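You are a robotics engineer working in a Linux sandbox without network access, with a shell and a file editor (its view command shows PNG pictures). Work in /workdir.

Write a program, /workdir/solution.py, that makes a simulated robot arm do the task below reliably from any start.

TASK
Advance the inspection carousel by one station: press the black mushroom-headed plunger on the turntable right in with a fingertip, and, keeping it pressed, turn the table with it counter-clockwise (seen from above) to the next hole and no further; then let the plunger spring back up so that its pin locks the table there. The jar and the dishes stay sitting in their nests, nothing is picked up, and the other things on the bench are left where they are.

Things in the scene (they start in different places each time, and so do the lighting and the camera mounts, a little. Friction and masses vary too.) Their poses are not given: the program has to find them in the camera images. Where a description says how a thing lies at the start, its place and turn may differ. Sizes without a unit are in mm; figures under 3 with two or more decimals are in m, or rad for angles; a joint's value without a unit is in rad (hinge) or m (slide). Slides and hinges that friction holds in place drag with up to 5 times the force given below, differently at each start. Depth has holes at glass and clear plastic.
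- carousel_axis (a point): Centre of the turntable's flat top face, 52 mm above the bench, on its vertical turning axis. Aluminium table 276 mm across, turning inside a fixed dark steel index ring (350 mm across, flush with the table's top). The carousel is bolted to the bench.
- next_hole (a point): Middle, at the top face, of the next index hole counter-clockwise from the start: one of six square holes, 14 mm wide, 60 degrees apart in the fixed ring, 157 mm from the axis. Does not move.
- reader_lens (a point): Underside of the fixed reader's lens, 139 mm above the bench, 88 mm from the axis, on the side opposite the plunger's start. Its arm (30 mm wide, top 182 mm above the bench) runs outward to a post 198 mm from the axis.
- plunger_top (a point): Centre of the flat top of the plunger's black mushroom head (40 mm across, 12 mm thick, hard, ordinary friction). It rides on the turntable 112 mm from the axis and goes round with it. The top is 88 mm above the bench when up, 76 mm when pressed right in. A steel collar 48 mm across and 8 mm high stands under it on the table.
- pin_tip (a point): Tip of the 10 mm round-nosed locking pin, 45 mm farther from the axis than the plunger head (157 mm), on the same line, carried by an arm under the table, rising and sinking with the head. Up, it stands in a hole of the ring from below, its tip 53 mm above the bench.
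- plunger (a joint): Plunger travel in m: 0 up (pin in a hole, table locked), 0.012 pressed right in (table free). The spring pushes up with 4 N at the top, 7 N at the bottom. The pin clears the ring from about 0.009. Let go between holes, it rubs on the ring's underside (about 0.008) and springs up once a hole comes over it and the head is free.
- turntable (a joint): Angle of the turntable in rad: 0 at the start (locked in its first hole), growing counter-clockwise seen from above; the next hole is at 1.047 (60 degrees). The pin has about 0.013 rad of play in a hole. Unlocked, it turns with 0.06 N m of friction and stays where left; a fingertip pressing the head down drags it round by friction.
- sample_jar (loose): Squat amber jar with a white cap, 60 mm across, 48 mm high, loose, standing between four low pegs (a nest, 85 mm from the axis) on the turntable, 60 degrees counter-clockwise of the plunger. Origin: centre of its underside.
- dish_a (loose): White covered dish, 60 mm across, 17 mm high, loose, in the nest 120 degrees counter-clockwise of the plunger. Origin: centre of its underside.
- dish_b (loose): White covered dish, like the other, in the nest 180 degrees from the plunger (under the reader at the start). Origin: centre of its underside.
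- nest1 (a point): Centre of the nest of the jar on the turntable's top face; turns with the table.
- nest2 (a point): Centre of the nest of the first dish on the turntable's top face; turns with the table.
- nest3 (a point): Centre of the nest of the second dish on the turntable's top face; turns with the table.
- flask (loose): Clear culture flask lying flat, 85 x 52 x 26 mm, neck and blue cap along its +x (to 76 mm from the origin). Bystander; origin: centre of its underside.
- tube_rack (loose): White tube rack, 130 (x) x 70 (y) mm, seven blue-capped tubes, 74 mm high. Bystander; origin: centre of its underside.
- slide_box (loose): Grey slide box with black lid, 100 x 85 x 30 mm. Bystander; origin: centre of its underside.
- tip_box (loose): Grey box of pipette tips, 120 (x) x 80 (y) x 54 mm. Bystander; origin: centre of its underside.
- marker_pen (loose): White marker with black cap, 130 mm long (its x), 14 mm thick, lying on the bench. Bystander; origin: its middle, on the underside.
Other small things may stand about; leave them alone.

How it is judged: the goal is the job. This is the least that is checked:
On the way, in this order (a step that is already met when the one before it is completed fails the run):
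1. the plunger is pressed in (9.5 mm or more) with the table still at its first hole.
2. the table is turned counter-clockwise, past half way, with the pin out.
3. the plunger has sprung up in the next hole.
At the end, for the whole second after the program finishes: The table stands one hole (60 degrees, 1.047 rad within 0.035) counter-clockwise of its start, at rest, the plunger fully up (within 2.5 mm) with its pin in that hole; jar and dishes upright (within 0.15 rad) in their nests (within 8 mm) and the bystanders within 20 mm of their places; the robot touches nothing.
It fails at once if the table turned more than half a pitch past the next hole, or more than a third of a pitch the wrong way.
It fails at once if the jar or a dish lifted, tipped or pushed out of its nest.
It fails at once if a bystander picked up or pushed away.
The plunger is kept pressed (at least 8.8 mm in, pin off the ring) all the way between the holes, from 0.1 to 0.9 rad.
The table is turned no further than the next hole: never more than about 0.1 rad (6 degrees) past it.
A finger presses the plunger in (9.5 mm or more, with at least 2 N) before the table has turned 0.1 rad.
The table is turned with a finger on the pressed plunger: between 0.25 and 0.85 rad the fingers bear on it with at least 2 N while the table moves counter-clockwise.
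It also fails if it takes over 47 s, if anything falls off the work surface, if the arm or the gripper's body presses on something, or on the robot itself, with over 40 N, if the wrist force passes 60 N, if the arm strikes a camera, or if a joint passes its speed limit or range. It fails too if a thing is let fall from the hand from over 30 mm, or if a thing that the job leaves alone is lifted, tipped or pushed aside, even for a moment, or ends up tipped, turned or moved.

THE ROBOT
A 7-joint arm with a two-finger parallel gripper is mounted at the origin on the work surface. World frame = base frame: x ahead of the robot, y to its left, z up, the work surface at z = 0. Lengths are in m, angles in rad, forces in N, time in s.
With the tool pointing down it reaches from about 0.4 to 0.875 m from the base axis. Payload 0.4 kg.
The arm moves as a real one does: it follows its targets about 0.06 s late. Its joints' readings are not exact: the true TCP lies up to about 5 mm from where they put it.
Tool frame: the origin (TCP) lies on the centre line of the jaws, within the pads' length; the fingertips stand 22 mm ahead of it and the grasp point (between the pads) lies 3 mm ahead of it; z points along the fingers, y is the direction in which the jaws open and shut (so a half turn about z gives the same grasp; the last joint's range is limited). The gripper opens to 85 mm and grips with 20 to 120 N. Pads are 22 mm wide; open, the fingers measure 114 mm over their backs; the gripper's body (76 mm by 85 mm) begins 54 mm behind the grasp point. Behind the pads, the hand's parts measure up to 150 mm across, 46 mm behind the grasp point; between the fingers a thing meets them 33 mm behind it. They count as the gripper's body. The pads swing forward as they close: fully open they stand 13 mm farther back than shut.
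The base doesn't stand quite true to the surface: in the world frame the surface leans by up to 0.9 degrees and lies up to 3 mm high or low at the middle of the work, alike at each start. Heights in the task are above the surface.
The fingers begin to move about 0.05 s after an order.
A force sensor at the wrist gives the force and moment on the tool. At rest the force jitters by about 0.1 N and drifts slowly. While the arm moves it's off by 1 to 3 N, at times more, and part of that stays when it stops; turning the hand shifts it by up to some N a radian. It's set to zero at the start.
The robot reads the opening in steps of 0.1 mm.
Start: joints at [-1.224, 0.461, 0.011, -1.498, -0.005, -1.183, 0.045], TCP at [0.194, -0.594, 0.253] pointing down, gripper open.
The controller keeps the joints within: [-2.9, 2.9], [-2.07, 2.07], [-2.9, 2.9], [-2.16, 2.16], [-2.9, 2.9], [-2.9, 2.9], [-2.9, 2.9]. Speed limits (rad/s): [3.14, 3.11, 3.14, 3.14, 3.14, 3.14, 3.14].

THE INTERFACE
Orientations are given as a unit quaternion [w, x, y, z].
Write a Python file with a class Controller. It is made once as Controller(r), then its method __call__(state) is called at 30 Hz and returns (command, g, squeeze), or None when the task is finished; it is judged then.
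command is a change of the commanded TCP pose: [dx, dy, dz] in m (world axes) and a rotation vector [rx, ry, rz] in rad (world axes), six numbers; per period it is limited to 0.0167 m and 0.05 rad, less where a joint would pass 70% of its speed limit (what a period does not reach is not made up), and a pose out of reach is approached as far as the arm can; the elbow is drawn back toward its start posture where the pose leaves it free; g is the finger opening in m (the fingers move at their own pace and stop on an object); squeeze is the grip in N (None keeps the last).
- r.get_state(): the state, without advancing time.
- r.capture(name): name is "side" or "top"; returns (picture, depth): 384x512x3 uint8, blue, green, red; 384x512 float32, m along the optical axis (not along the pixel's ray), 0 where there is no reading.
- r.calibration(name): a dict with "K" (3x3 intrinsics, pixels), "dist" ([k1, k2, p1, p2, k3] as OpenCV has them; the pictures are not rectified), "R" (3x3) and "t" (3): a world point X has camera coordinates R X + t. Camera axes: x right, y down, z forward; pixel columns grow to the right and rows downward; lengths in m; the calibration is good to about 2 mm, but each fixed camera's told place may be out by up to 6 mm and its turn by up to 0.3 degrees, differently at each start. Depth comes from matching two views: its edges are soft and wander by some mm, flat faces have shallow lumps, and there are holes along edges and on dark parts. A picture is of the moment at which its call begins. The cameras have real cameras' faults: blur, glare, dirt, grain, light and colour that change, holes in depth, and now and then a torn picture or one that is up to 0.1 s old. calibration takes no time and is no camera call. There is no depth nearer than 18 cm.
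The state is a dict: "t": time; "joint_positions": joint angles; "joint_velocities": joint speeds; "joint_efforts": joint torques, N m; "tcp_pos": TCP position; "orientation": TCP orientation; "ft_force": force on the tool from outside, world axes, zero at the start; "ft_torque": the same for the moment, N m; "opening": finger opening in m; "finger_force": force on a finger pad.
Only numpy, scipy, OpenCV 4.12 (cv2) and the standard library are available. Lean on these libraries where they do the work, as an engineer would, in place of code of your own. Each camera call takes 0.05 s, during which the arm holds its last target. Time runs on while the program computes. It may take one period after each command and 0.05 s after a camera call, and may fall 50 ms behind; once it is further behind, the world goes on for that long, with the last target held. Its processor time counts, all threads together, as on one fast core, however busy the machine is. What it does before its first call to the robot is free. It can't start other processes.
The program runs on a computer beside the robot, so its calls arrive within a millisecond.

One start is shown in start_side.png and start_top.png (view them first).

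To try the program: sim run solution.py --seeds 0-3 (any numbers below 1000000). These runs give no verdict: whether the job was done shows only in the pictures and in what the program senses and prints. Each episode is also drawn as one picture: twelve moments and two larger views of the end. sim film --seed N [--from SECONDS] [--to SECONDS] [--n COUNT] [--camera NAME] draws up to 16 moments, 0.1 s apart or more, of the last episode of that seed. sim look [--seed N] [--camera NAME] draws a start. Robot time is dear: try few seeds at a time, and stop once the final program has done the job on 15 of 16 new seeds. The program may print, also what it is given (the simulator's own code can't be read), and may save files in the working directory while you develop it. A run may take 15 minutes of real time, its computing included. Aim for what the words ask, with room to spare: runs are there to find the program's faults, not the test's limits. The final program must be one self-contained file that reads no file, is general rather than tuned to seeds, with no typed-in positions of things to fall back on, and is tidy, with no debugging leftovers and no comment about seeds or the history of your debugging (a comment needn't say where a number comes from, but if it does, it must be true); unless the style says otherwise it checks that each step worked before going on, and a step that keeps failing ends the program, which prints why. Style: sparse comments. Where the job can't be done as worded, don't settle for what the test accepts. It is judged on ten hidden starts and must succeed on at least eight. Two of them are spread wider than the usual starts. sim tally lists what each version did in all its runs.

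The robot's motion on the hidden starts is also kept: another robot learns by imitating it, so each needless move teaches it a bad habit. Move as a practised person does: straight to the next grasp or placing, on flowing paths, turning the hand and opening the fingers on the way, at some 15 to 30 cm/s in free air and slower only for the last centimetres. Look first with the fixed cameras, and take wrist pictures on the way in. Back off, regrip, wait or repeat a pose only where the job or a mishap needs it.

View /workdir/start_side.png

View /workdir/start_top.png

```bash
cd /workdir; ls -la; sim --help; sim run --help; sim look --help; sim film --help; nproc; python3 -c "import cv2,scipy,sys;print(cv2.__version__,scipy.__version__,sys.version)"
```

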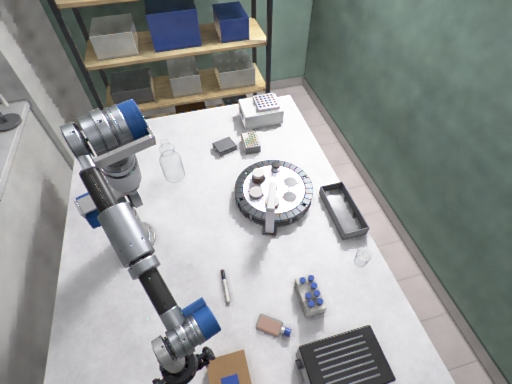

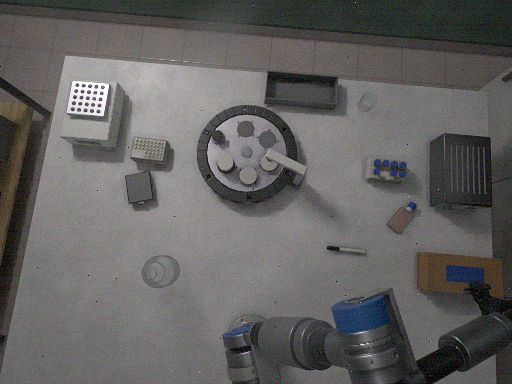

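```text
total 632
drwxr-xr-x  3 agent agent   4096 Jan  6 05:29 .
drwxr-xr-x 23 root  root    4096 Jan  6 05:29 ..
drwxr-xr-x  2 agent agent   4096 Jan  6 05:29 pics
-rw-r--r--  1 agent agent 240473 Jan  1  1970 start_side.png
-rw-r--r--  1 agent agent 389192 Jan  1  1970 start_top.png
usage: sim [-h] {run,look,film,tally} ...

positional arguments:
  {run,look,film,tally}

options:
  -h, --help            show this help message and exit
usage: sim run [-h] [--seeds SEEDS] [--film] program

positional arguments:
  program

options:
  -h, --help     show this help message and exit
  --seeds SEEDS
  --film
usage: sim look [-h] [--seed SEED] [--camera CAMERA]

options:
  -h, --help       show this help message and exit
  --seed SEED
  --camera CAMERA
usage: sim film [-h] [--seed SEED] [--from START] [--to STOP] [--n N]
                [--camera CAMERA]

options:
  -h, --help       show this help message and exit
  --seed SEED
  --from START
  --to STOP
  --n N
  --camera CAMERA
4
4.12.0 1.16.1 3.13.15 (main, Aug  5 2026, 12:25:43) [GCC 15.3.0]
```

```bash
cd /workdir; mkdir -p dev/data; cat > dev/probe.py <<'E'
import pickle, numpy as np, time, os
class Controller:
    def __init__(s, r):
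        s.r=r
    def __call__(s, st):
        d={'state':st}
        for n in ('top','side'):
            d[n]=[s.r.capture(n) for _ in range(3)]
            d[n+'_cal']=s.r.calibration(n)
        k=len(os.listdir('/workdir/dev/data'))
        pickle.dump(d,open('/workdir/dev/data/%d.pkl'%time.time_ns(),'wb'))
        print(st, d['top_cal'], d['side_cal'])
        return None
E
time sim run dev/probe.py --seeds 0-5; ls dev/data pics
```

```text
seed 0: ran (1.6 s)
  peaks (forces smoothed over 0.04 s; joint_speed as a share of its limit): {'wrist_N': 0.08, 'joint_speed': 0.0}
  printed:
    {'t': 0.0, 'joint_positions': array([-1.22380245,  0.46118268,  0.01158487, -1.49909274, -0.00541344,
           -1.18279024,  0.04500271]), 'joint_velocities': array([-0.00103367, -0.00040082, -0.00114596, -0.00085774,  0.00010298,
            0.00269511, -0.00013444]), 'joint_efforts': array([ 3.55902278e-04, -2.70731559e+01, -1.02675254e+00,  1.33083754e+01,
           -4.21741712e-01, -3.03446246e-02,  2.59962740e-02]), 'tcp_pos': array([ 0.1934529 , -0.59391652,  0.25254818]), 'orientation': array([-4.58258156e-04,  8.09208009e-01, -5.87521807e-01, -5.60717517e-04]), 'ft_force': array([0., 0., 0.]), 'ft_torque': array([-0.00221986, -0.00143589, -0.00333903]), 'finger_force': 0.0, 'opening': 0.085377} {'K': array([[391.672,   0.   , 253.028],
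           [  0.   , 391.672, 173.652],
           [  0.   ,   0.   ,   1.   ]]), 'dist': array([0., 0., 0., 0., 0.]), 'R': array([[-0.02335018, -0.9997211 ,  0.00353532],
           [-0.97708067,  0.02207266, -0.21172191],
           [ 0.21158483, -0.00839804, -0.97732356]]), 't': array([0.03770047, 0.54942176, 1.28203386])} {'K': array([[313.264,   0.   , 255.836],
           [  0.   , 312.904, 190.708],
           [  0.   ,   0.   ,   1.   ]]), 'dist': array([-0.05389,  0.05909, -0.00084,  0.00067, -0.01916]), 'R': array([[ 0.96713612, -0.25412228,  0.00834245],
           [-0.19021401, -0.74490774, -0.6394772 ],
           [ 0.16871976,  0.61687464, -0.7687648 ]]), 't': array([-0.516133  ,  0.19108563,  1.26610228])}
seed 1: ran (1.6 s)
  peaks (forces smoothed over 0.04 s; joint_speed as a share of its limit): {'wrist_N': 0.08, 'joint_speed': 0.0}
  printed:
    {'t': 0.0, 'joint_positions': array([-1.22380066,  0.46118433,  0.01158237, -1.49909452, -0.00541293,
           -1.18278549,  0.04499916]), 'joint_velocities': array([-8.92784400e-04, -4.30331156e-05,  6.92116492e-04, -2.42907955e-05,
            2.23912848e-04,  1.96382246e-03,  1.41569170e-04]), 'joint_efforts': array([ 4.14965864e-03, -2.70449267e+01, -1.01318176e+00,  1.33419791e+01,
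           -3.96595543e-01, -1.95026531e-02,  2.55542815e-02]), 'tcp_pos': array([ 0.19345285, -0.59391685,  0.2525465 ]), 'orientation': array([-4.57641598e-04,  8.09208867e-01, -5.87520627e-01, -5.60344015e-04]), 'ft_force': array([0., 0., 0.]), 'ft_torque': array([ 0.00329498, -0.00753877,  0.00223042]), 'finger_force': 0.0, 'opening': 0.085377} {'K': array([[391.672,   0.   , 253.028],
           [  0.   , 391.672, 173.652],
           [  0.   ,   0.   ,   1.   ]]), 'dist': array([0., 0., 0., 0., 0.]), 'R': array([[-0.03808056, -0.99927106, -0.00268689],
           [-0.97534055,  0.03775331, -0.21745231],
           [ 0.21739524, -0.00566007, -0.97606725]]), 't': array([0.05985673, 0.54254854, 1.30382504])} {'K': array([[313.264,   0.   , 255.836],
           [  0.   , 312.904, 190.708],
           [  0.   ,   0.   ,   1.   ]]), 'dist': array([-0.05389,  0.05909, -0.00084,  0.00067, -0.01916]), 'R': array([[ 0.95981144, -0.28030119, -0.01390118],
           [-0.22581858, -0.74194331, -0.63128923],
           [ 0.16663723,  0.60905777, -0.7754229 ]]), 't': array([-0.50431804,  0.21631158,  1.2711733 ])}
seed 2: ran (1.6 s)
  peaks (forces smoothed over 0.04 s; joint_speed as a share of its limit): {'wrist_N': 0.08, 'joint_speed': 0.0}
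  printed:
    {'t': 0.0, 'joint_positions': array([-1.22379824,  0.46118439,  0.01158352, -1.4990929 , -0.00541488,
           -1.18278405,  0.04500036]), 'joint_velocities': array([ 0.00053031,  0.00034136,  0.00022928, -0.0015601 ,  0.00010498,
            0.00147224, -0.00015624]), 'joint_efforts': array([-1.53362401e-04, -2.70708379e+01, -1.05537245e+00,  1.33080675e+01,
           -4.14008035e-01, -2.84287523e-02, -4.53801507e-03]), 'tcp_pos': array([ 0.19345486, -0.59391751,  0.25254715]), 'orientation': array([-4.56271958e-04,  8.09209745e-01, -5.87519419e-01, -5.59448297e-04]), 'ft_force': array([0., 0., 0.]), 'ft_torque': array([ 0.00082983,  0.00432928, -0.00235789]), 'finger_force': 0.0, 'opening': 0.085377} {'K': array([[391.672,   0.   , 253.028],
           [  0.   , 391.672, 173.652],
           [  0.   ,   0.   ,   1.   ]]), 'dist': array([0., 0., 0., 0., 0.]), 'R': array([[-0.093268  , -0.99560765,  0.00815348],
           [-0.97234975,  0.08932215, -0.2157719 ],
           [ 0.21409587, -0.02805265, -0.97640975]]), 't': array([0.07573169, 0.54799441, 1.3108694 ])} {'K': array([[313.264,   0.   , 255.836],
           [  0.   , 312.904, 190.708],
           [  0.   ,   0.   ,   1.   ]]), 'dist': array([-0.05389,  0.05909, -0.00084,  0.00067, -0.01916]), 'R': array([[ 0.96057716, -0.27772314,  0.01270333],
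           [-0.21092236, -0.75777389, -0.61748724],
           [ 0.18111674,  0.59046472, -0.78647831]]), 't': array([-0.52879813,  0.19967136,  1.280906  ])}
seed 3: ran (1.6 s)
  peaks (forces smoothed over 0.04 s; joint_speed as a share of its limit): {'wrist_N': 0.08, 'joint_speed': 0.0}
  printed:
    {'t': 0.0, 'joint_positions': array([-1.22379998,  0.46118407,  0.01158173, -1.49909311, -0.00541051,
           -1.18278644,  0.04500092]), 'joint_velocities': array([ 2.74253108e-05,  5.31499429e-04, -5.38200630e-04, -1.33578743e-03,
           -3.61773358e-04,  6.46341846e-04, -2.81874484e-04]), 'joint_efforts': array([ 2.85065832e-02, -2.70587831e+01, -1.04063432e+00,  1.32822872e+01,
           -4.14741941e-01, -1.20438451e-02,  3.14458258e-02]), 'tcp_pos': array([ 0.19345358, -0.59391689,  0.25254718]), 'orientation': array([-4.58252555e-04,  8.09208108e-01, -5.87521672e-01, -5.59505056e-04]), 'ft_force': array([0., 0., 0.]), 'ft_torque': array([-0.00219296, -0.0030486 , -0.00466185]), 'finger_force': 0.0, 'opening': 0.085377} {'K': array([[391.672,   0.   , 253.028],
           [  0.   , 391.672, 173.652],
           [  0.   ,   0.   ,   1.   ]]), 'dist': array([0., 0., 0., 0., 0.]), 'R': array([[ 0.02303328, -0.99973364,  0.00145804],
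           [-0.98187242, -0.02289618, -0.18815504],
           [ 0.1881383 ,  0.00290222, -0.98213826]]), 't': array([0.03887385, 0.53220128, 1.31988158])} {'K': array([[313.264,   0.   , 255.836],
           [  0.   , 312.904, 190.708],
           [  0.   ,   0.   ,   1.   ]]), 'dist': array([-0.05389,  0.05909, -0.00084,  0.00067, -0.01916]), 'R': array([[ 0.96297628, -0.26931076,  0.01218191],
           [-0.2015407 , -0.74919049, -0.63094766],
           [ 0.17904756,  0.60513248, -0.77572975]]), 't': array([-0.50459281,  0.19612482,  1.2510167 ])}
seed 4: ran (1.6 s)
  peaks (forces smoothed over 0.04 s; joint_speed as a share of its limit): {'wrist_N': 0.08, 'joint_speed': 0.0}
  printed:
    {'t': 0.0, 'joint_positions': array([-1.22380024,  0.4611844 ,  0.01158301, -1.49909167, -0.00541256,
           -1.18278656,  0.04499703]), 'joint_velocities': array([-3.48801078e-04, -4.29647661e-04, -7.90371512e-04, -6.30526030e-04,
            7.72578584e-06,  1.03954755e-03, -2.84372413e-04]), 'joint_efforts': array([ 9.97715837e-03, -2.70936839e+01, -1.05095017e+00,  1.33132444e+01,
           -4.27583732e-01,  8.73434947e-03, -1.13765232e-02]), 'tcp_pos': array([ 0.19345388, -0.59391758,  0.25254758]), 'orientation': array([-4.57432507e-04,  8.09209742e-01, -5.87519422e-01, -5.59454862e-04]), 'ft_force': array([0., 0., 0.]), 'ft_torque': array([ 0.00865899, -0.00621925,  0.00929877]), 'finger_force': 0.0, 'opening': 0.085377} {'K': array([[391.672,   0.   , 253.028],
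           [  0.   , 391.672, 173.652],
           [  0.   ,   0.   ,   1.   ]]), 'dist': array([0., 0., 0., 0., 0.]), 'R': array([[ 0.08016992, -0.99675121,  0.00773316],
           [-0.9721641 , -0.07990118, -0.22025613],
           [ 0.22015845,  0.01014001, -0.97541142]]), 't': array([0.00342692, 0.5528989 , 1.30217425])} {'K': array([[313.264,   0.   , 255.836],
           [  0.   , 312.904, 190.708],
           [  0.   ,   0.   ,   1.   ]]), 'dist': array([-0.05389,  0.05909, -0.00084,  0.00067, -0.01916]), 'R': array([[ 0.97748597, -0.21098507,  0.00254596],
           [-0.16234301, -0.7597271 , -0.62965028],
           [ 0.13478104,  0.615061  , -0.77687453]]), 't': array([-0.49689582,  0.17088749,  1.31411826])}
seed 5: ran (1.6 s)
  peaks (forces smoothed over 0.04 s; joint_speed as a share of its limit): {'wrist_N': 0.08, 'joint_speed': 0.0}
  printed:
    {'t': 0.0, 'joint_positions': array([-1.22379985,  0.4611825 ,  0.01158255, -1.49909585, -0.00541221,
           -1.18278882,  0.04499648]), 'joint_velocities': array([-5.42792348e-04, -8.55823627e-04, -5.51099868e-05, -8.72759297e-04,
            6.28879119e-05,  1.74451571e-05, -8.42947958e-04]), 'joint_efforts': array([ 2.17514662e-02, -2.71005403e+01, -1.02507771e+00,  1.32692934e+01,
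           -4.32677749e-01, -3.54394160e-02,  3.75161634e-02]), 'tcp_pos': array([ 0.19345308, -0.59391522,  0.25254706]), 'orientation': array([-4.58719466e-04,  8.09209860e-01, -5.87519257e-01, -5.61320173e-04]), 'ft_force': array([0., 0., 0.]), 'ft_torque': array([-0.00073178,  0.00195876,  0.0031399 ]), 'finger_force': 0.0, 'opening': 0.085377} {'K': array([[391.672,   0.   , 253.028],
           [  0.   , 391.672, 173.652],
           [  0.   ,   0.   ,   1.   ]]), 'dist': array([0., 0., 0., 0., 0.]), 'R': array([[-0.09632308, -0.99534702,  0.00248421],
           [-0.97348933,  0.09368705, -0.20866542],
           [ 0.20746177, -0.02251765, -0.97798393]]), 't': array([0.07922005, 0.53554506, 1.29749276])} {'K': array([[313.264,   0.   , 255.836],
           [  0.   , 312.904, 190.708],
           [  0.   ,   0.   ,   1.   ]]), 'dist': array([-0.05389,  0.05909, -0.00084,  0.00067, -0.01916]), 'R': array([[ 0.95739801, -0.28849798, -0.01256874],
           [-0.22936957, -0.73329201, -0.64005659],
           [ 0.17543847,  0.61567179, -0.76822496]]), 't': array([-0.49496938,  0.23038418,  1.27301415])}
6 run
dev/data:
1799213421364660988.pkl
1799213421374470296.pkl
1799213421477149427.pkl
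1799213421497611877.pkl
1799213427391664767.pkl
1799213428019990933.pkl

pics:

real	0m14.493s
user	0m0.031s
sys	0m0.000s
```

```bash
cd /workdir; cat > dev/view.py <<'E'
import pickle,glob,cv2,numpy as np
fs=sorted(glob.glob('dev/data/*.pkl'))
A=[];B=[]
for f in fs:
    d=pickle.load(open(f,'rb'))
    A.append(d['top'][0][0]);B.append(d['side'][0][0])
cv2.imwrite('dev/a.png',np.vstack([np.hstack(A[:3]),np.hstack(A[3:6])]))
cv2.imwrite('dev/b.png',np.vstack([np.hstack(B[:3]),np.hstack(B[3:6])]))
E
python3 dev/view.py
```

View /workdir/dev/a.png

View /workdir/dev/b.png

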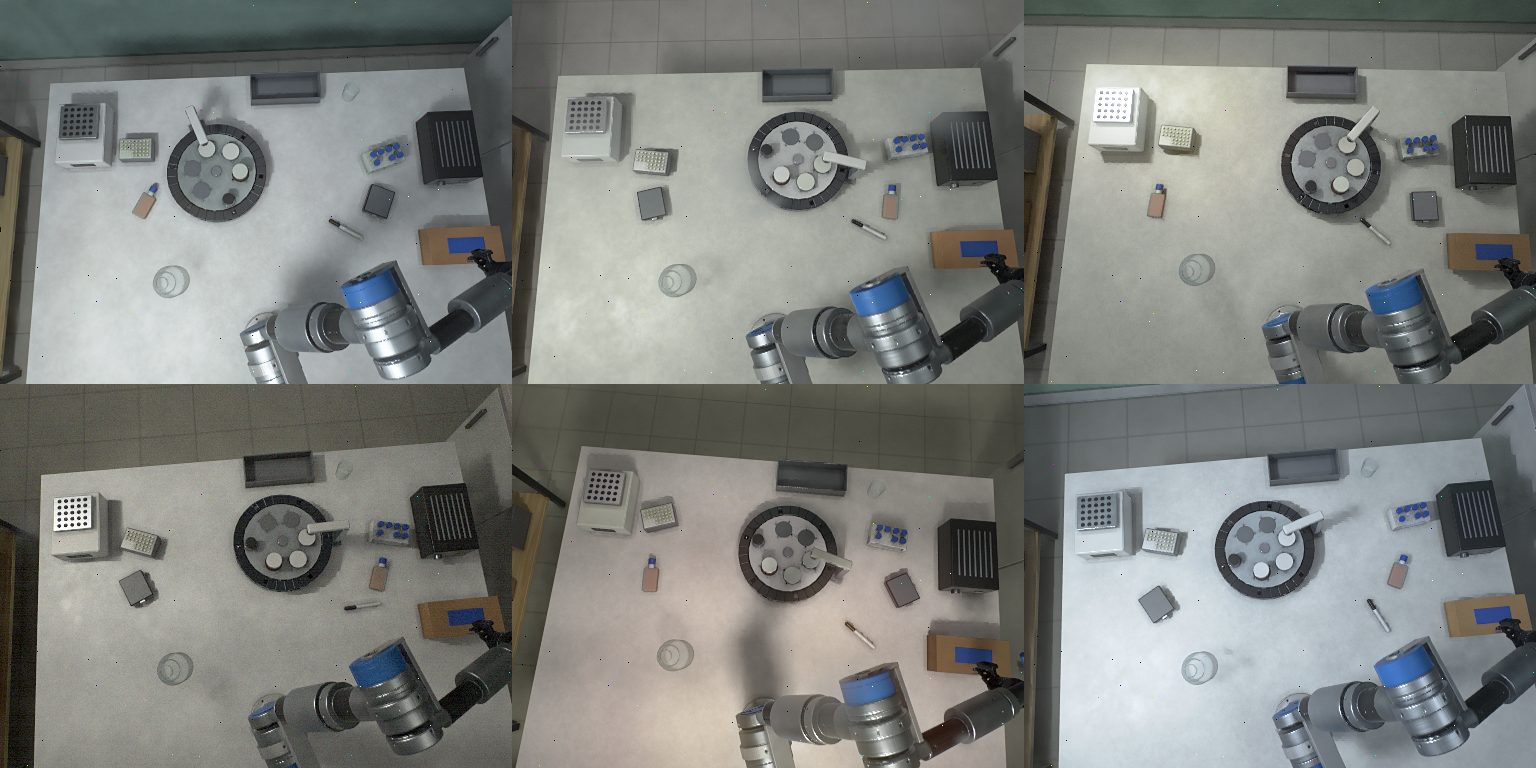

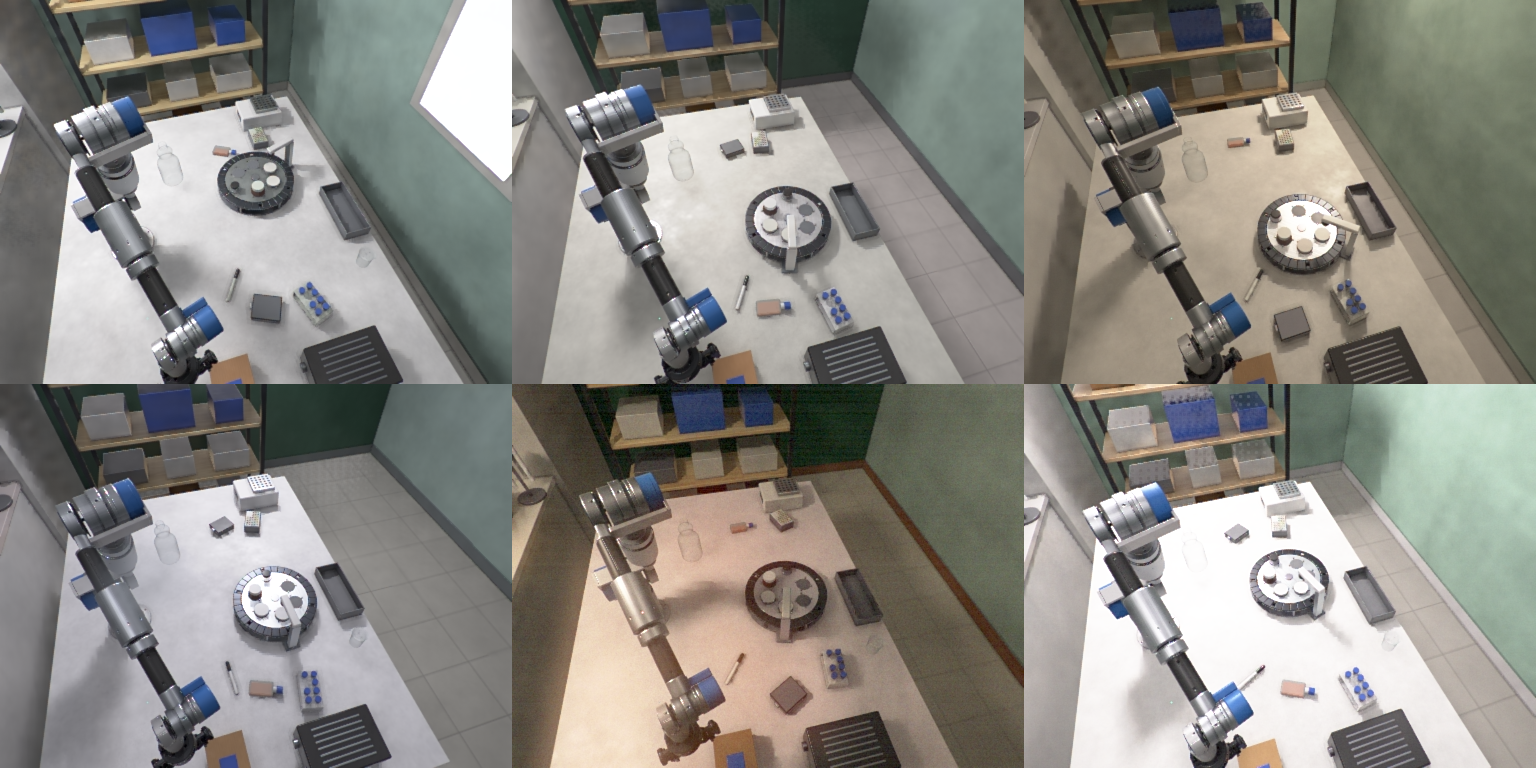

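```bash
cd /workdir; cat > dev/view2.py <<'E'
import pickle,glob,cv2,numpy as np
fs=sorted(glob.glob('dev/data/*.pkl'))
def cloud(dep,c):
    v,u=np.mgrid[:384,:512]
    n=cv2.undistortPoints(np.stack([u,v],-1).reshape(-1,1,2).astype(float),c['K'],c['dist']).reshape(384,512,2)
    P=np.dstack([n,np.ones((384,512))])*dep[...,None]
    return (P-c['t'])@c['R']
cs={'top':[(217,172),(287,161),(307,164),(283,159),(275,169),(243,166)],'side':[(256,182),(276,224),(278,232),(275,219),(274,209),(265,198)]}
for n in cs:
  rows=[]
  for f,(u,v) in zip(fs,cs[n]):
    d=pickle.load(open(f,'rb'))
    im,dep=d[n][0]
    W=cloud(dep,d[n+'_cal'])
    h=cv2.applyColorMap(np.clip((W[...,2]+.01)/.13*255,0,255).astype(np.uint8),cv2.COLORMAP_TURBO);h[dep==0]=0
    print(W[v,u], np.abs(d[n][0][1]-d[n][1][1])[v-20:v+20,u-20:u+20].mean())
    rows.append(np.vstack([cv2.resize(x[v-64:v+64,u-64:u+64],None,fx=4,fy=4,interpolation=cv2.INTER_NEAREST) for x in (im,h)]))
  cv2.imwrite('dev/%s1.png'%n,np.hstack(rows[:3]));cv2.imwrite('dev/%s2.png'%n,np.hstack(rows[3:]))
E
python3 dev/view2.py
```

View /workdir/dev/top1.png

View /workdir/dev/top2.png

View /workdir/dev/side1.png

```text
[0.55451377 0.16399319 0.06275193] 0.03063483
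[ 0.58890974 -0.09181709  0.07170681] 0.037423786
[ 0.56492415 -0.13448577  0.07408492] 0.023271738
[ 0.59467954 -0.08507226  0.06361242] 0.029839983
[ 0.57513291 -0.02721078  0.05571233] 0.03055717
[0.57151923 0.05944092 0.05437507] 0.06961669
[0.55512109 0.09455035 0.09244744] 0.08726787
[ 0.5536282  -0.19683147  0.18029762] 0.09136309
[ 0.30144655 -0.74598826  1.10034228] 0.4460531
[ 0.60294035 -0.10057136  0.05178136] 0.15311857
[ 0.54809414 -0.13350536  0.18308232] 0.09423896
[0.5718902  0.04224229 0.0572514 ] 0.22660945
```

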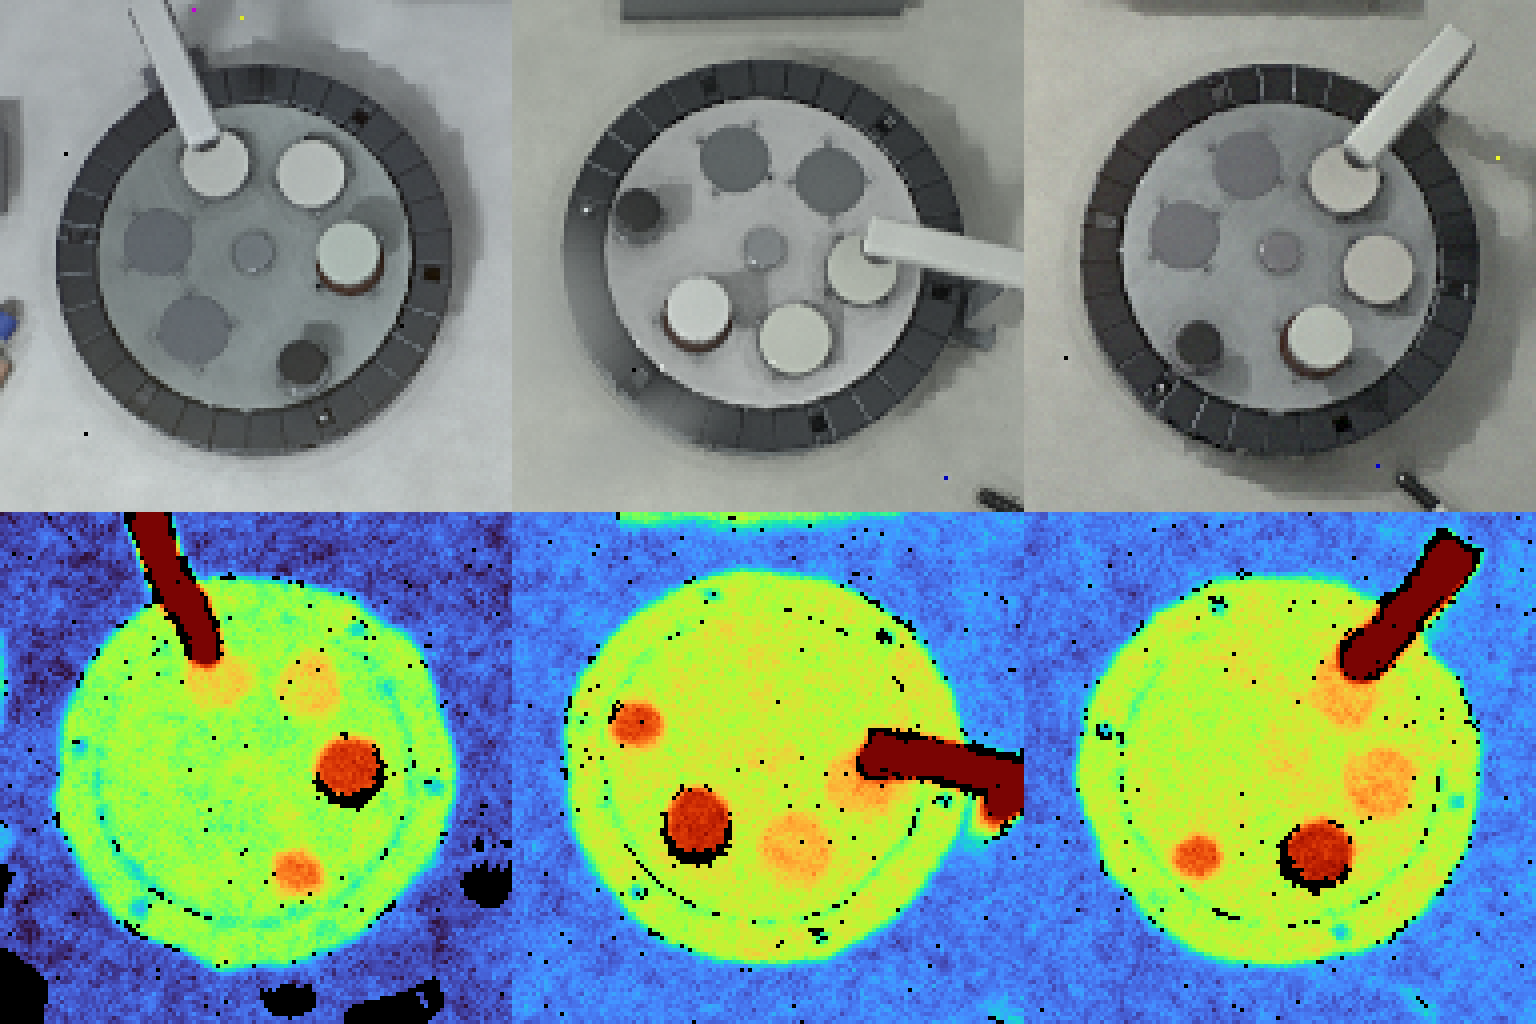

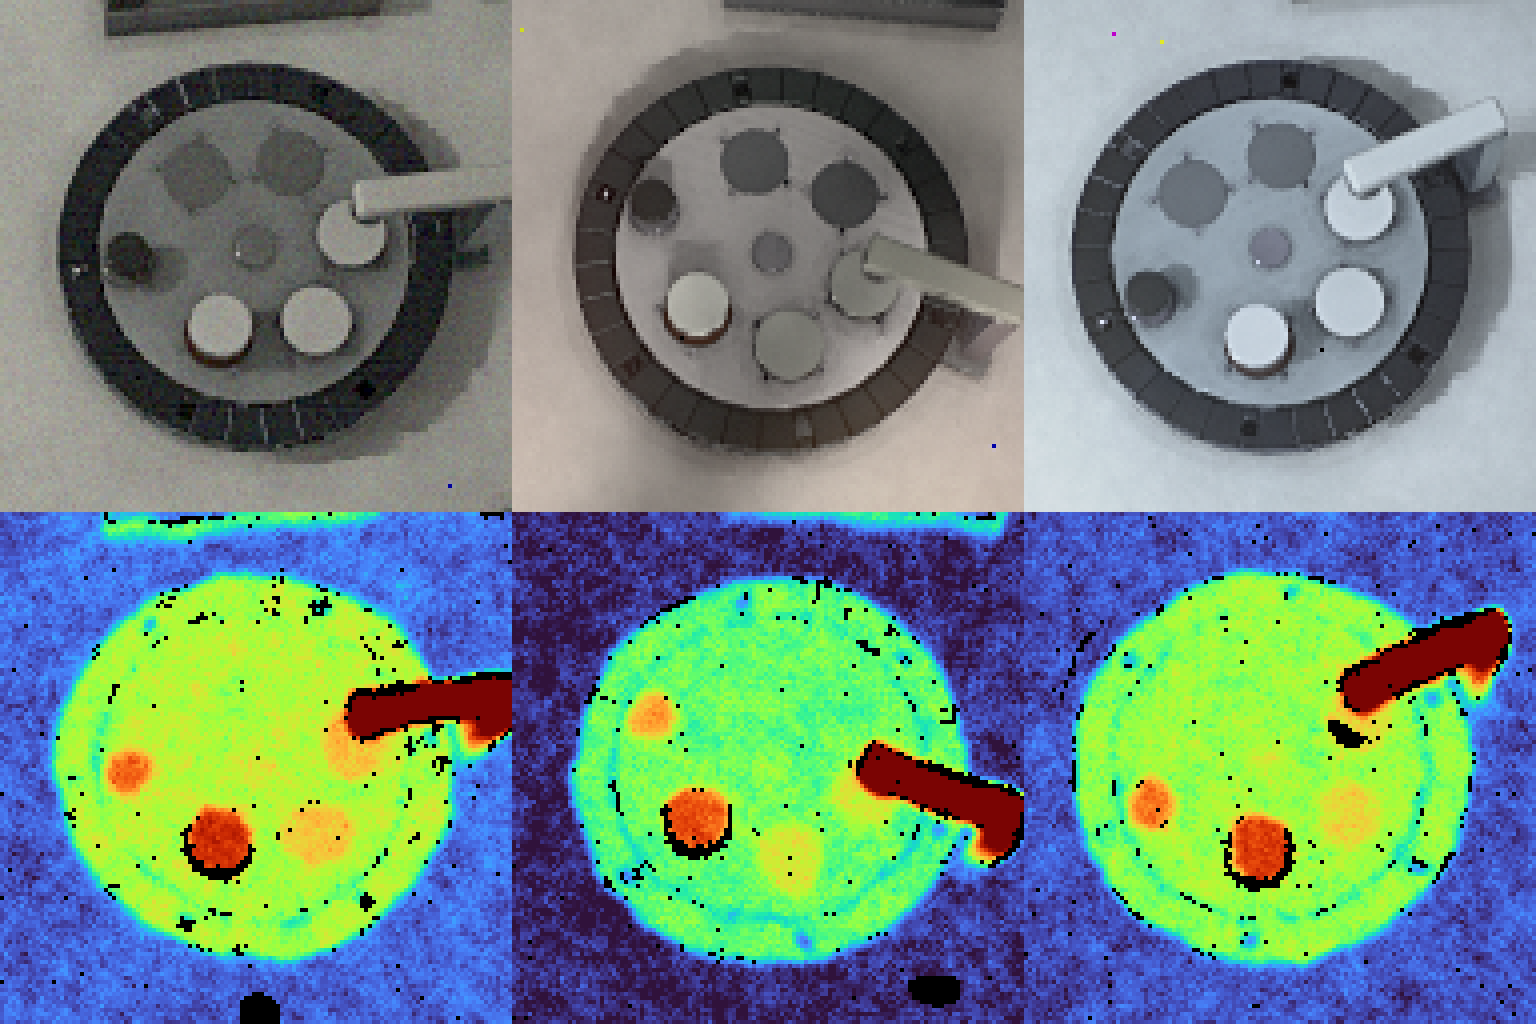

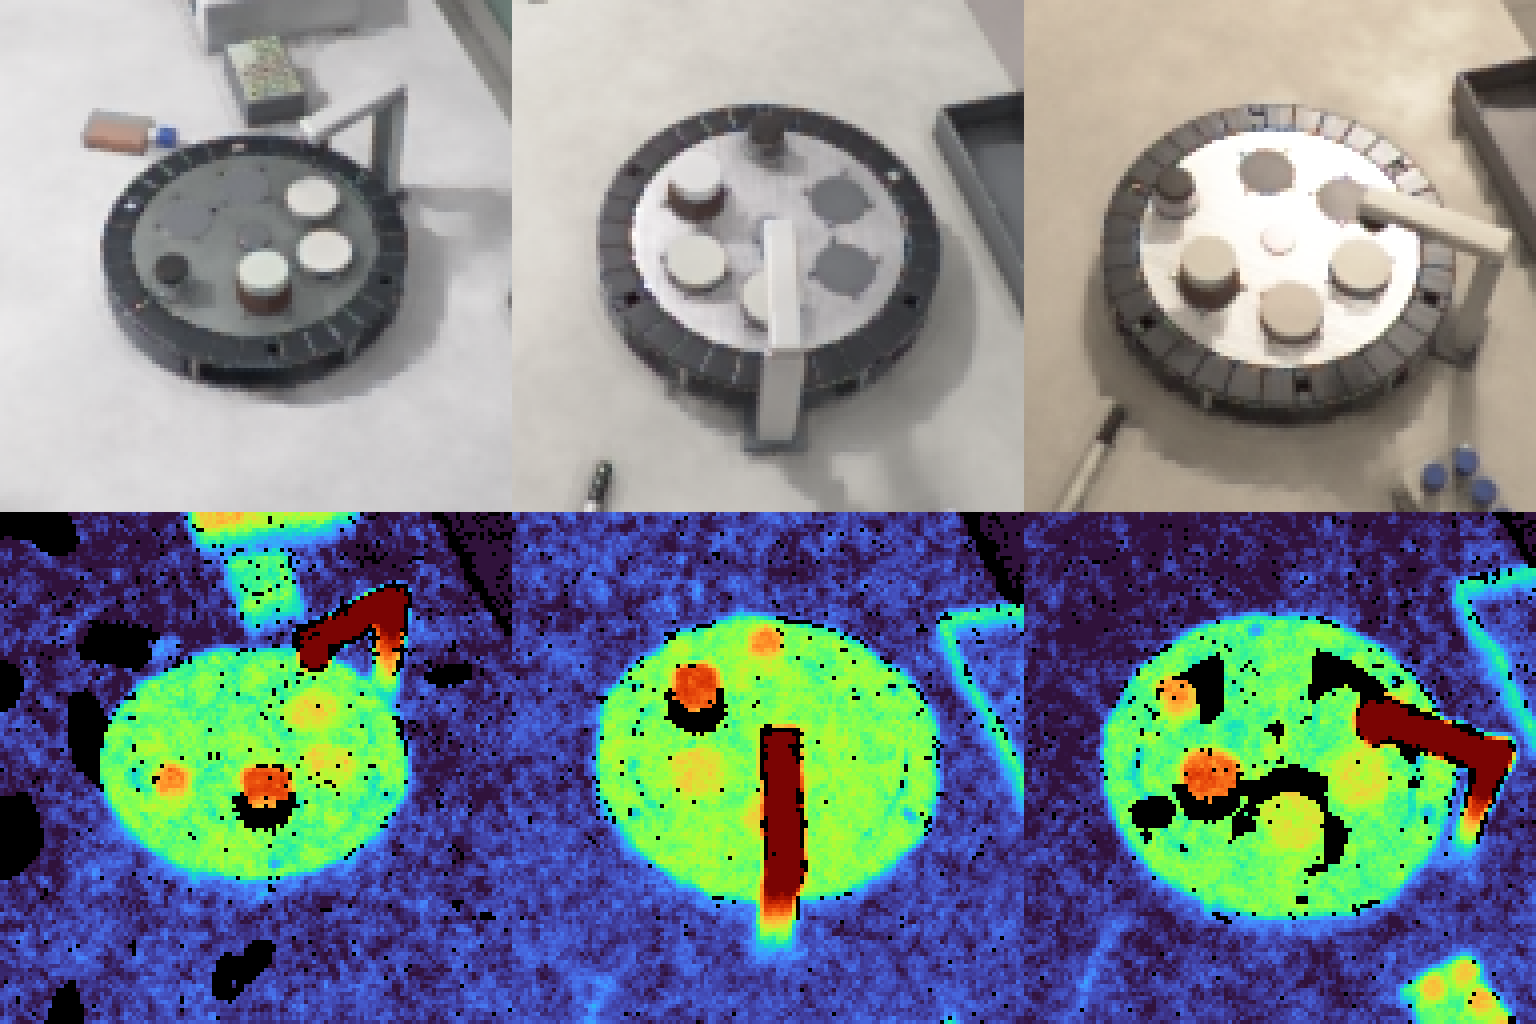

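```bash
cd /workdir; cat > dev/vis.py <<'E'
import cv2
import numpy as np
from scipy.ndimage import map_coordinates
from scipy.optimize import least_squares

cv2.setNumThreads(1)

PITCH = np.pi / 3
TABLE_Z, TABLE_R, RING_R = 0.052, 0.138, 0.175
HEAD_Z, HEAD_ORBIT, TRAVEL = 0.088, 0.112, 0.012
READER_Z = 0.182
NEST_ORBIT = 0.085
# Discs riding on the table: station, orbit, radius, height of the top face.
DISCS = np.array([
    (0, HEAD_ORBIT, 0.020, HEAD_Z),
    (1, NEST_ORBIT, 0.030, TABLE_Z + 0.048),
    (2, NEST_ORBIT, 0.030, TABLE_Z + 0.017),
    (3, NEST_ORBIT, 0.030, TABLE_Z + 0.017),
    (4, NEST_ORBIT, 0.030, TABLE_Z),
    (5, NEST_ORBIT, 0.030, TABLE_Z),
])
CELL = 0.005
MAP_ORIGIN, MAP_SHAPE = np.array([0.1, -0.8]), (190, 320)


def unit(angle):
    return np.stack([np.cos(angle), np.sin(angle)], -1)


class View:
    def __init__(self, cal):
        self.K, self.dist, self.R, self.t = (np.asarray(cal[k], float) for k in ("K", "dist", "R", "t"))
        self.eye = -self.R.T @ self.t

    def survey(self, shots):
        self.picture = np.median([s[0] for s in shots], axis=0).astype(np.uint8)
        self.depth = np.median([s[1] for s in shots], axis=0)
        v, u = np.nonzero(self.depth)
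        rays = cv2.undistortPoints(np.c_[u, v].astype(np.float32)[:, None], self.K, self.dist)[:, 0]
        cloud = (np.c_[rays, np.ones(len(u))] * self.depth[v, u, None] - self.t) @ self.R
        cells = np.rint((cloud[:, :2] - MAP_ORIGIN) / CELL).astype(int)
        keep = np.all((cells >= 0) & (cells < MAP_SHAPE), axis=1) & (np.abs(cloud[:, 2] - 0.1) < 0.15)
        cloud, cells = cloud[keep], cells[keep]
        design = np.c_[cloud[:, :2], np.ones(len(cloud))]
        plane = np.zeros(3)
        for band in (0.03, 0.015, 0.008, 0.006):
            flat = np.abs(cloud[::7, 2] - design[::7] @ plane) < band
            plane = np.linalg.lstsq(design[::7][flat], cloud[::7, 2][flat], rcond=None)[0]
        self.plane = plane
        heights = np.full(MAP_SHAPE, -1.0)
        np.maximum.at(heights, tuple(cells.T), cloud[:, 2] - design @ plane)
        self.heights = np.where(heights < -0.5, cv2.dilate(heights, np.ones((2, 2))), heights)


def coarse(views):
    g = np.hypot(*np.mgrid[-42:43, -42:43]) * CELL
    kernel = (g < RING_R - CELL) * 1.0 - ((g > RING_R + CELL) & (g < RING_R + 7 * CELL))
    kernel /= (kernel > 0).sum()
    score = np.mean([cv2.filter2D((np.abs(v.heights - TABLE_Z - 0.005) < 0.02) * 1.0, -1, kernel,
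                                  borderType=cv2.BORDER_CONSTANT) for v in views], axis=0)
    axis = MAP_ORIGIN + CELL * np.array(np.unravel_index(score.argmax(), score.shape))
    spots = np.vstack([[0, 0], 0.35 * unit(np.arange(6) * PITCH), 0.7 * unit(np.arange(12) * PITCH / 2)])
    angles = np.radians(np.arange(0, 360, 1.5))
    match = np.zeros(len(angles))
    for station, orbit, radius, z in [*DISCS, (3, 0.12, 0.015, READER_Z), (3, 0.17, 0.015, READER_Z)]:
        xy = axis + orbit * unit(angles + station * PITCH)[:, None] + radius * spots
        for v in views:
            h = map_coordinates(v.heights, np.moveaxis((xy - MAP_ORIGIN) / CELL, -1, 0), order=0)
            match += np.exp(-((h - z) / 0.012) ** 2).mean(axis=1)
    match /= 8 * len(views)
    far = np.abs(np.angle(np.exp(1j*(angles-angles[match.argmax()]))))>0.5
    return axis, angles[match.argmax()], score.max(), match.max(), match[far].max()
E
cat > dev/t1.py <<'E'
import pickle,glob,time
from vis import *
for f in sorted(glob.glob('data/*.pkl')):
    d=pickle.load(open(f,'rb'));t=time.time()
    vs=[]
    for n in('top','side'):
        v=View(d[n+'_cal']);v.survey(d[n]);vs.append(v)
    print(time.time()-t,[v.plane.round(4) for v in vs],[v.eye.round(2) for v in vs])
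    print(coarse(vs),time.time()-t)
    for v in vs: print('   ',coarse([v]))
E
cd dev; python3 t1.py
```

```text
0.1696925163269043 [array([-0.0006, -0.0017,  0.003 ]), array([-0.0001, -0.006 , -0.0024])] [array([0.25, 0.05, 1.39]), array([ 0.32, -0.76,  1.12])]
(array([0.565, 0.165]), np.float64(3.5081117965086026), np.float64(0.880985330750069), np.float64(0.7886340286682082), np.float64(0.32174925595860204)) 0.18781185150146484
    (array([0.565, 0.17 ]), np.float64(3.5081117965086026), np.float64(0.9022972598948241), np.float64(0.8462959507786534), np.float64(0.34334691436255915))
    (array([0.57 , 0.165]), np.float64(3.4819318577286875), np.float64(0.8682535289233322), np.float64(0.8247616052071066), np.float64(0.31540242865708024))
0.16080284118652344 [array([ 0.0028, -0.0045,  0.0089]), array([-0.0019, -0.0027, -0.0003])] [array([0.27, 0.04, 1.37]), array([ 0.32, -0.77,  1.1 ])]
(array([ 0.6  , -0.085]), np.float64(1.2828170002158321), np.float64(0.8522003874896206), np.float64(0.815876842815179), np.float64(0.3479322589520175)) 0.17416000366210938
    (array([ 0.605, -0.085]), np.float64(1.2828170002158321), np.float64(0.8782175477442565), np.float64(0.7966475287983854), np.float64(0.35573553001068625))
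    (array([ 0.595, -0.08 ]), np.float64(1.3089969389957472), np.float64(0.835040132853584), np.float64(0.8161129318836858), np.float64(0.35213187514817723))
0.15250682830810547 [array([ 0.0027, -0.0093,  0.0076]), array([ 0.0038, -0.0107, -0.0088])] [array([0.27, 0.05, 1.4 ]), array([ 0.3 , -0.75,  1.1 ])]
(array([ 0.575, -0.13 ]), np.float64(2.4347343065320897), np.float64(0.8434818710213117), np.float64(0.827803891840716), np.float64(0.3404150615991736)) 0.16794753074645996
    (array([ 0.575, -0.135]), np.float64(2.4347343065320897), np.float64(0.9078328259064488), np.float64(0.8468108319592886), np.float64(0.3537264533113128))
    (array([ 0.575, -0.12 ]), np.float64(2.38237442897226), np.float64(0.8015499584832547), np.float64(0.818097824109287), np.float64(0.37230520505738357))
0.146043062210083 [array([ 0.0053, -0.0057,  0.0024]), array([ 0.0062, -0.0043, -0.0013])] [array([0.26, 0.06, 1.4 ]), array([ 0.32, -0.75,  1.14])]
(array([ 0.61 , -0.075]), np.float64(1.5969762655748114), np.float64(0.8347633545530029), np.float64(0.7860389619547872), np.float64(0.3322400641334447)) 0.1616370677947998
    (array([ 0.61 , -0.085]), np.float64(1.5446163880149817), np.float64(0.8876280099640187), np.float64(0.7866097033386837), np.float64(0.32951112798880633))
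    (array([ 0.61, -0.07]), np.float64(1.5969762655748114), np.float64(0.8084694159977855), np.float64(0.8128230362772433), np.float64(0.3281279652357276))
0.14203596115112305 [array([ 0.0027, -0.004 , -0.0069]), array([-0.0014, -0.0039,  0.003 ])] [array([0.25, 0.03, 1.39]), array([ 0.34, -0.78,  1.13])]
(array([ 0.585, -0.025]), np.float64(1.2828170002158321), np.float64(0.8490174370329363), np.float64(0.8090005881819223), np.float64(0.3573028703754997)) 0.15668439865112305
    (array([ 0.585, -0.025]), np.float64(1.2566370614359172), np.float64(0.8715748685303069), np.float64(0.8317831963584059), np.float64(0.3537018666327822))
    (array([ 0.58 , -0.025]), np.float64(1.3089969389957472), np.float64(0.8328259064489342), np.float64(0.8132506435943805), np.float64(0.35343564085241086))
0.14270830154418945 [array([ 0.0012, -0.0049,  0.0018]), array([ 0.0036, -0.0016,  0.0024])] [array([0.26, 0.06, 1.38]), array([ 0.3 , -0.76,  1.12])]
(array([0.585, 0.075]), np.float64(1.858775653373961), np.float64(0.826044838084694), np.float64(0.7363348710613199), np.float64(0.3290925806999512)) 0.1570415496826172
    (array([0.585, 0.07 ]), np.float64(1.858775653373961), np.float64(0.8784943260448379), np.float64(0.7963774399678966), np.float64(0.3443857481964533))
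    (array([0.58, 0.08]), np.float64(1.8849555921538759), np.float64(0.7871574868530307), np.float64(0.7004157759444429), np.float64(0.3283658688874353))
```

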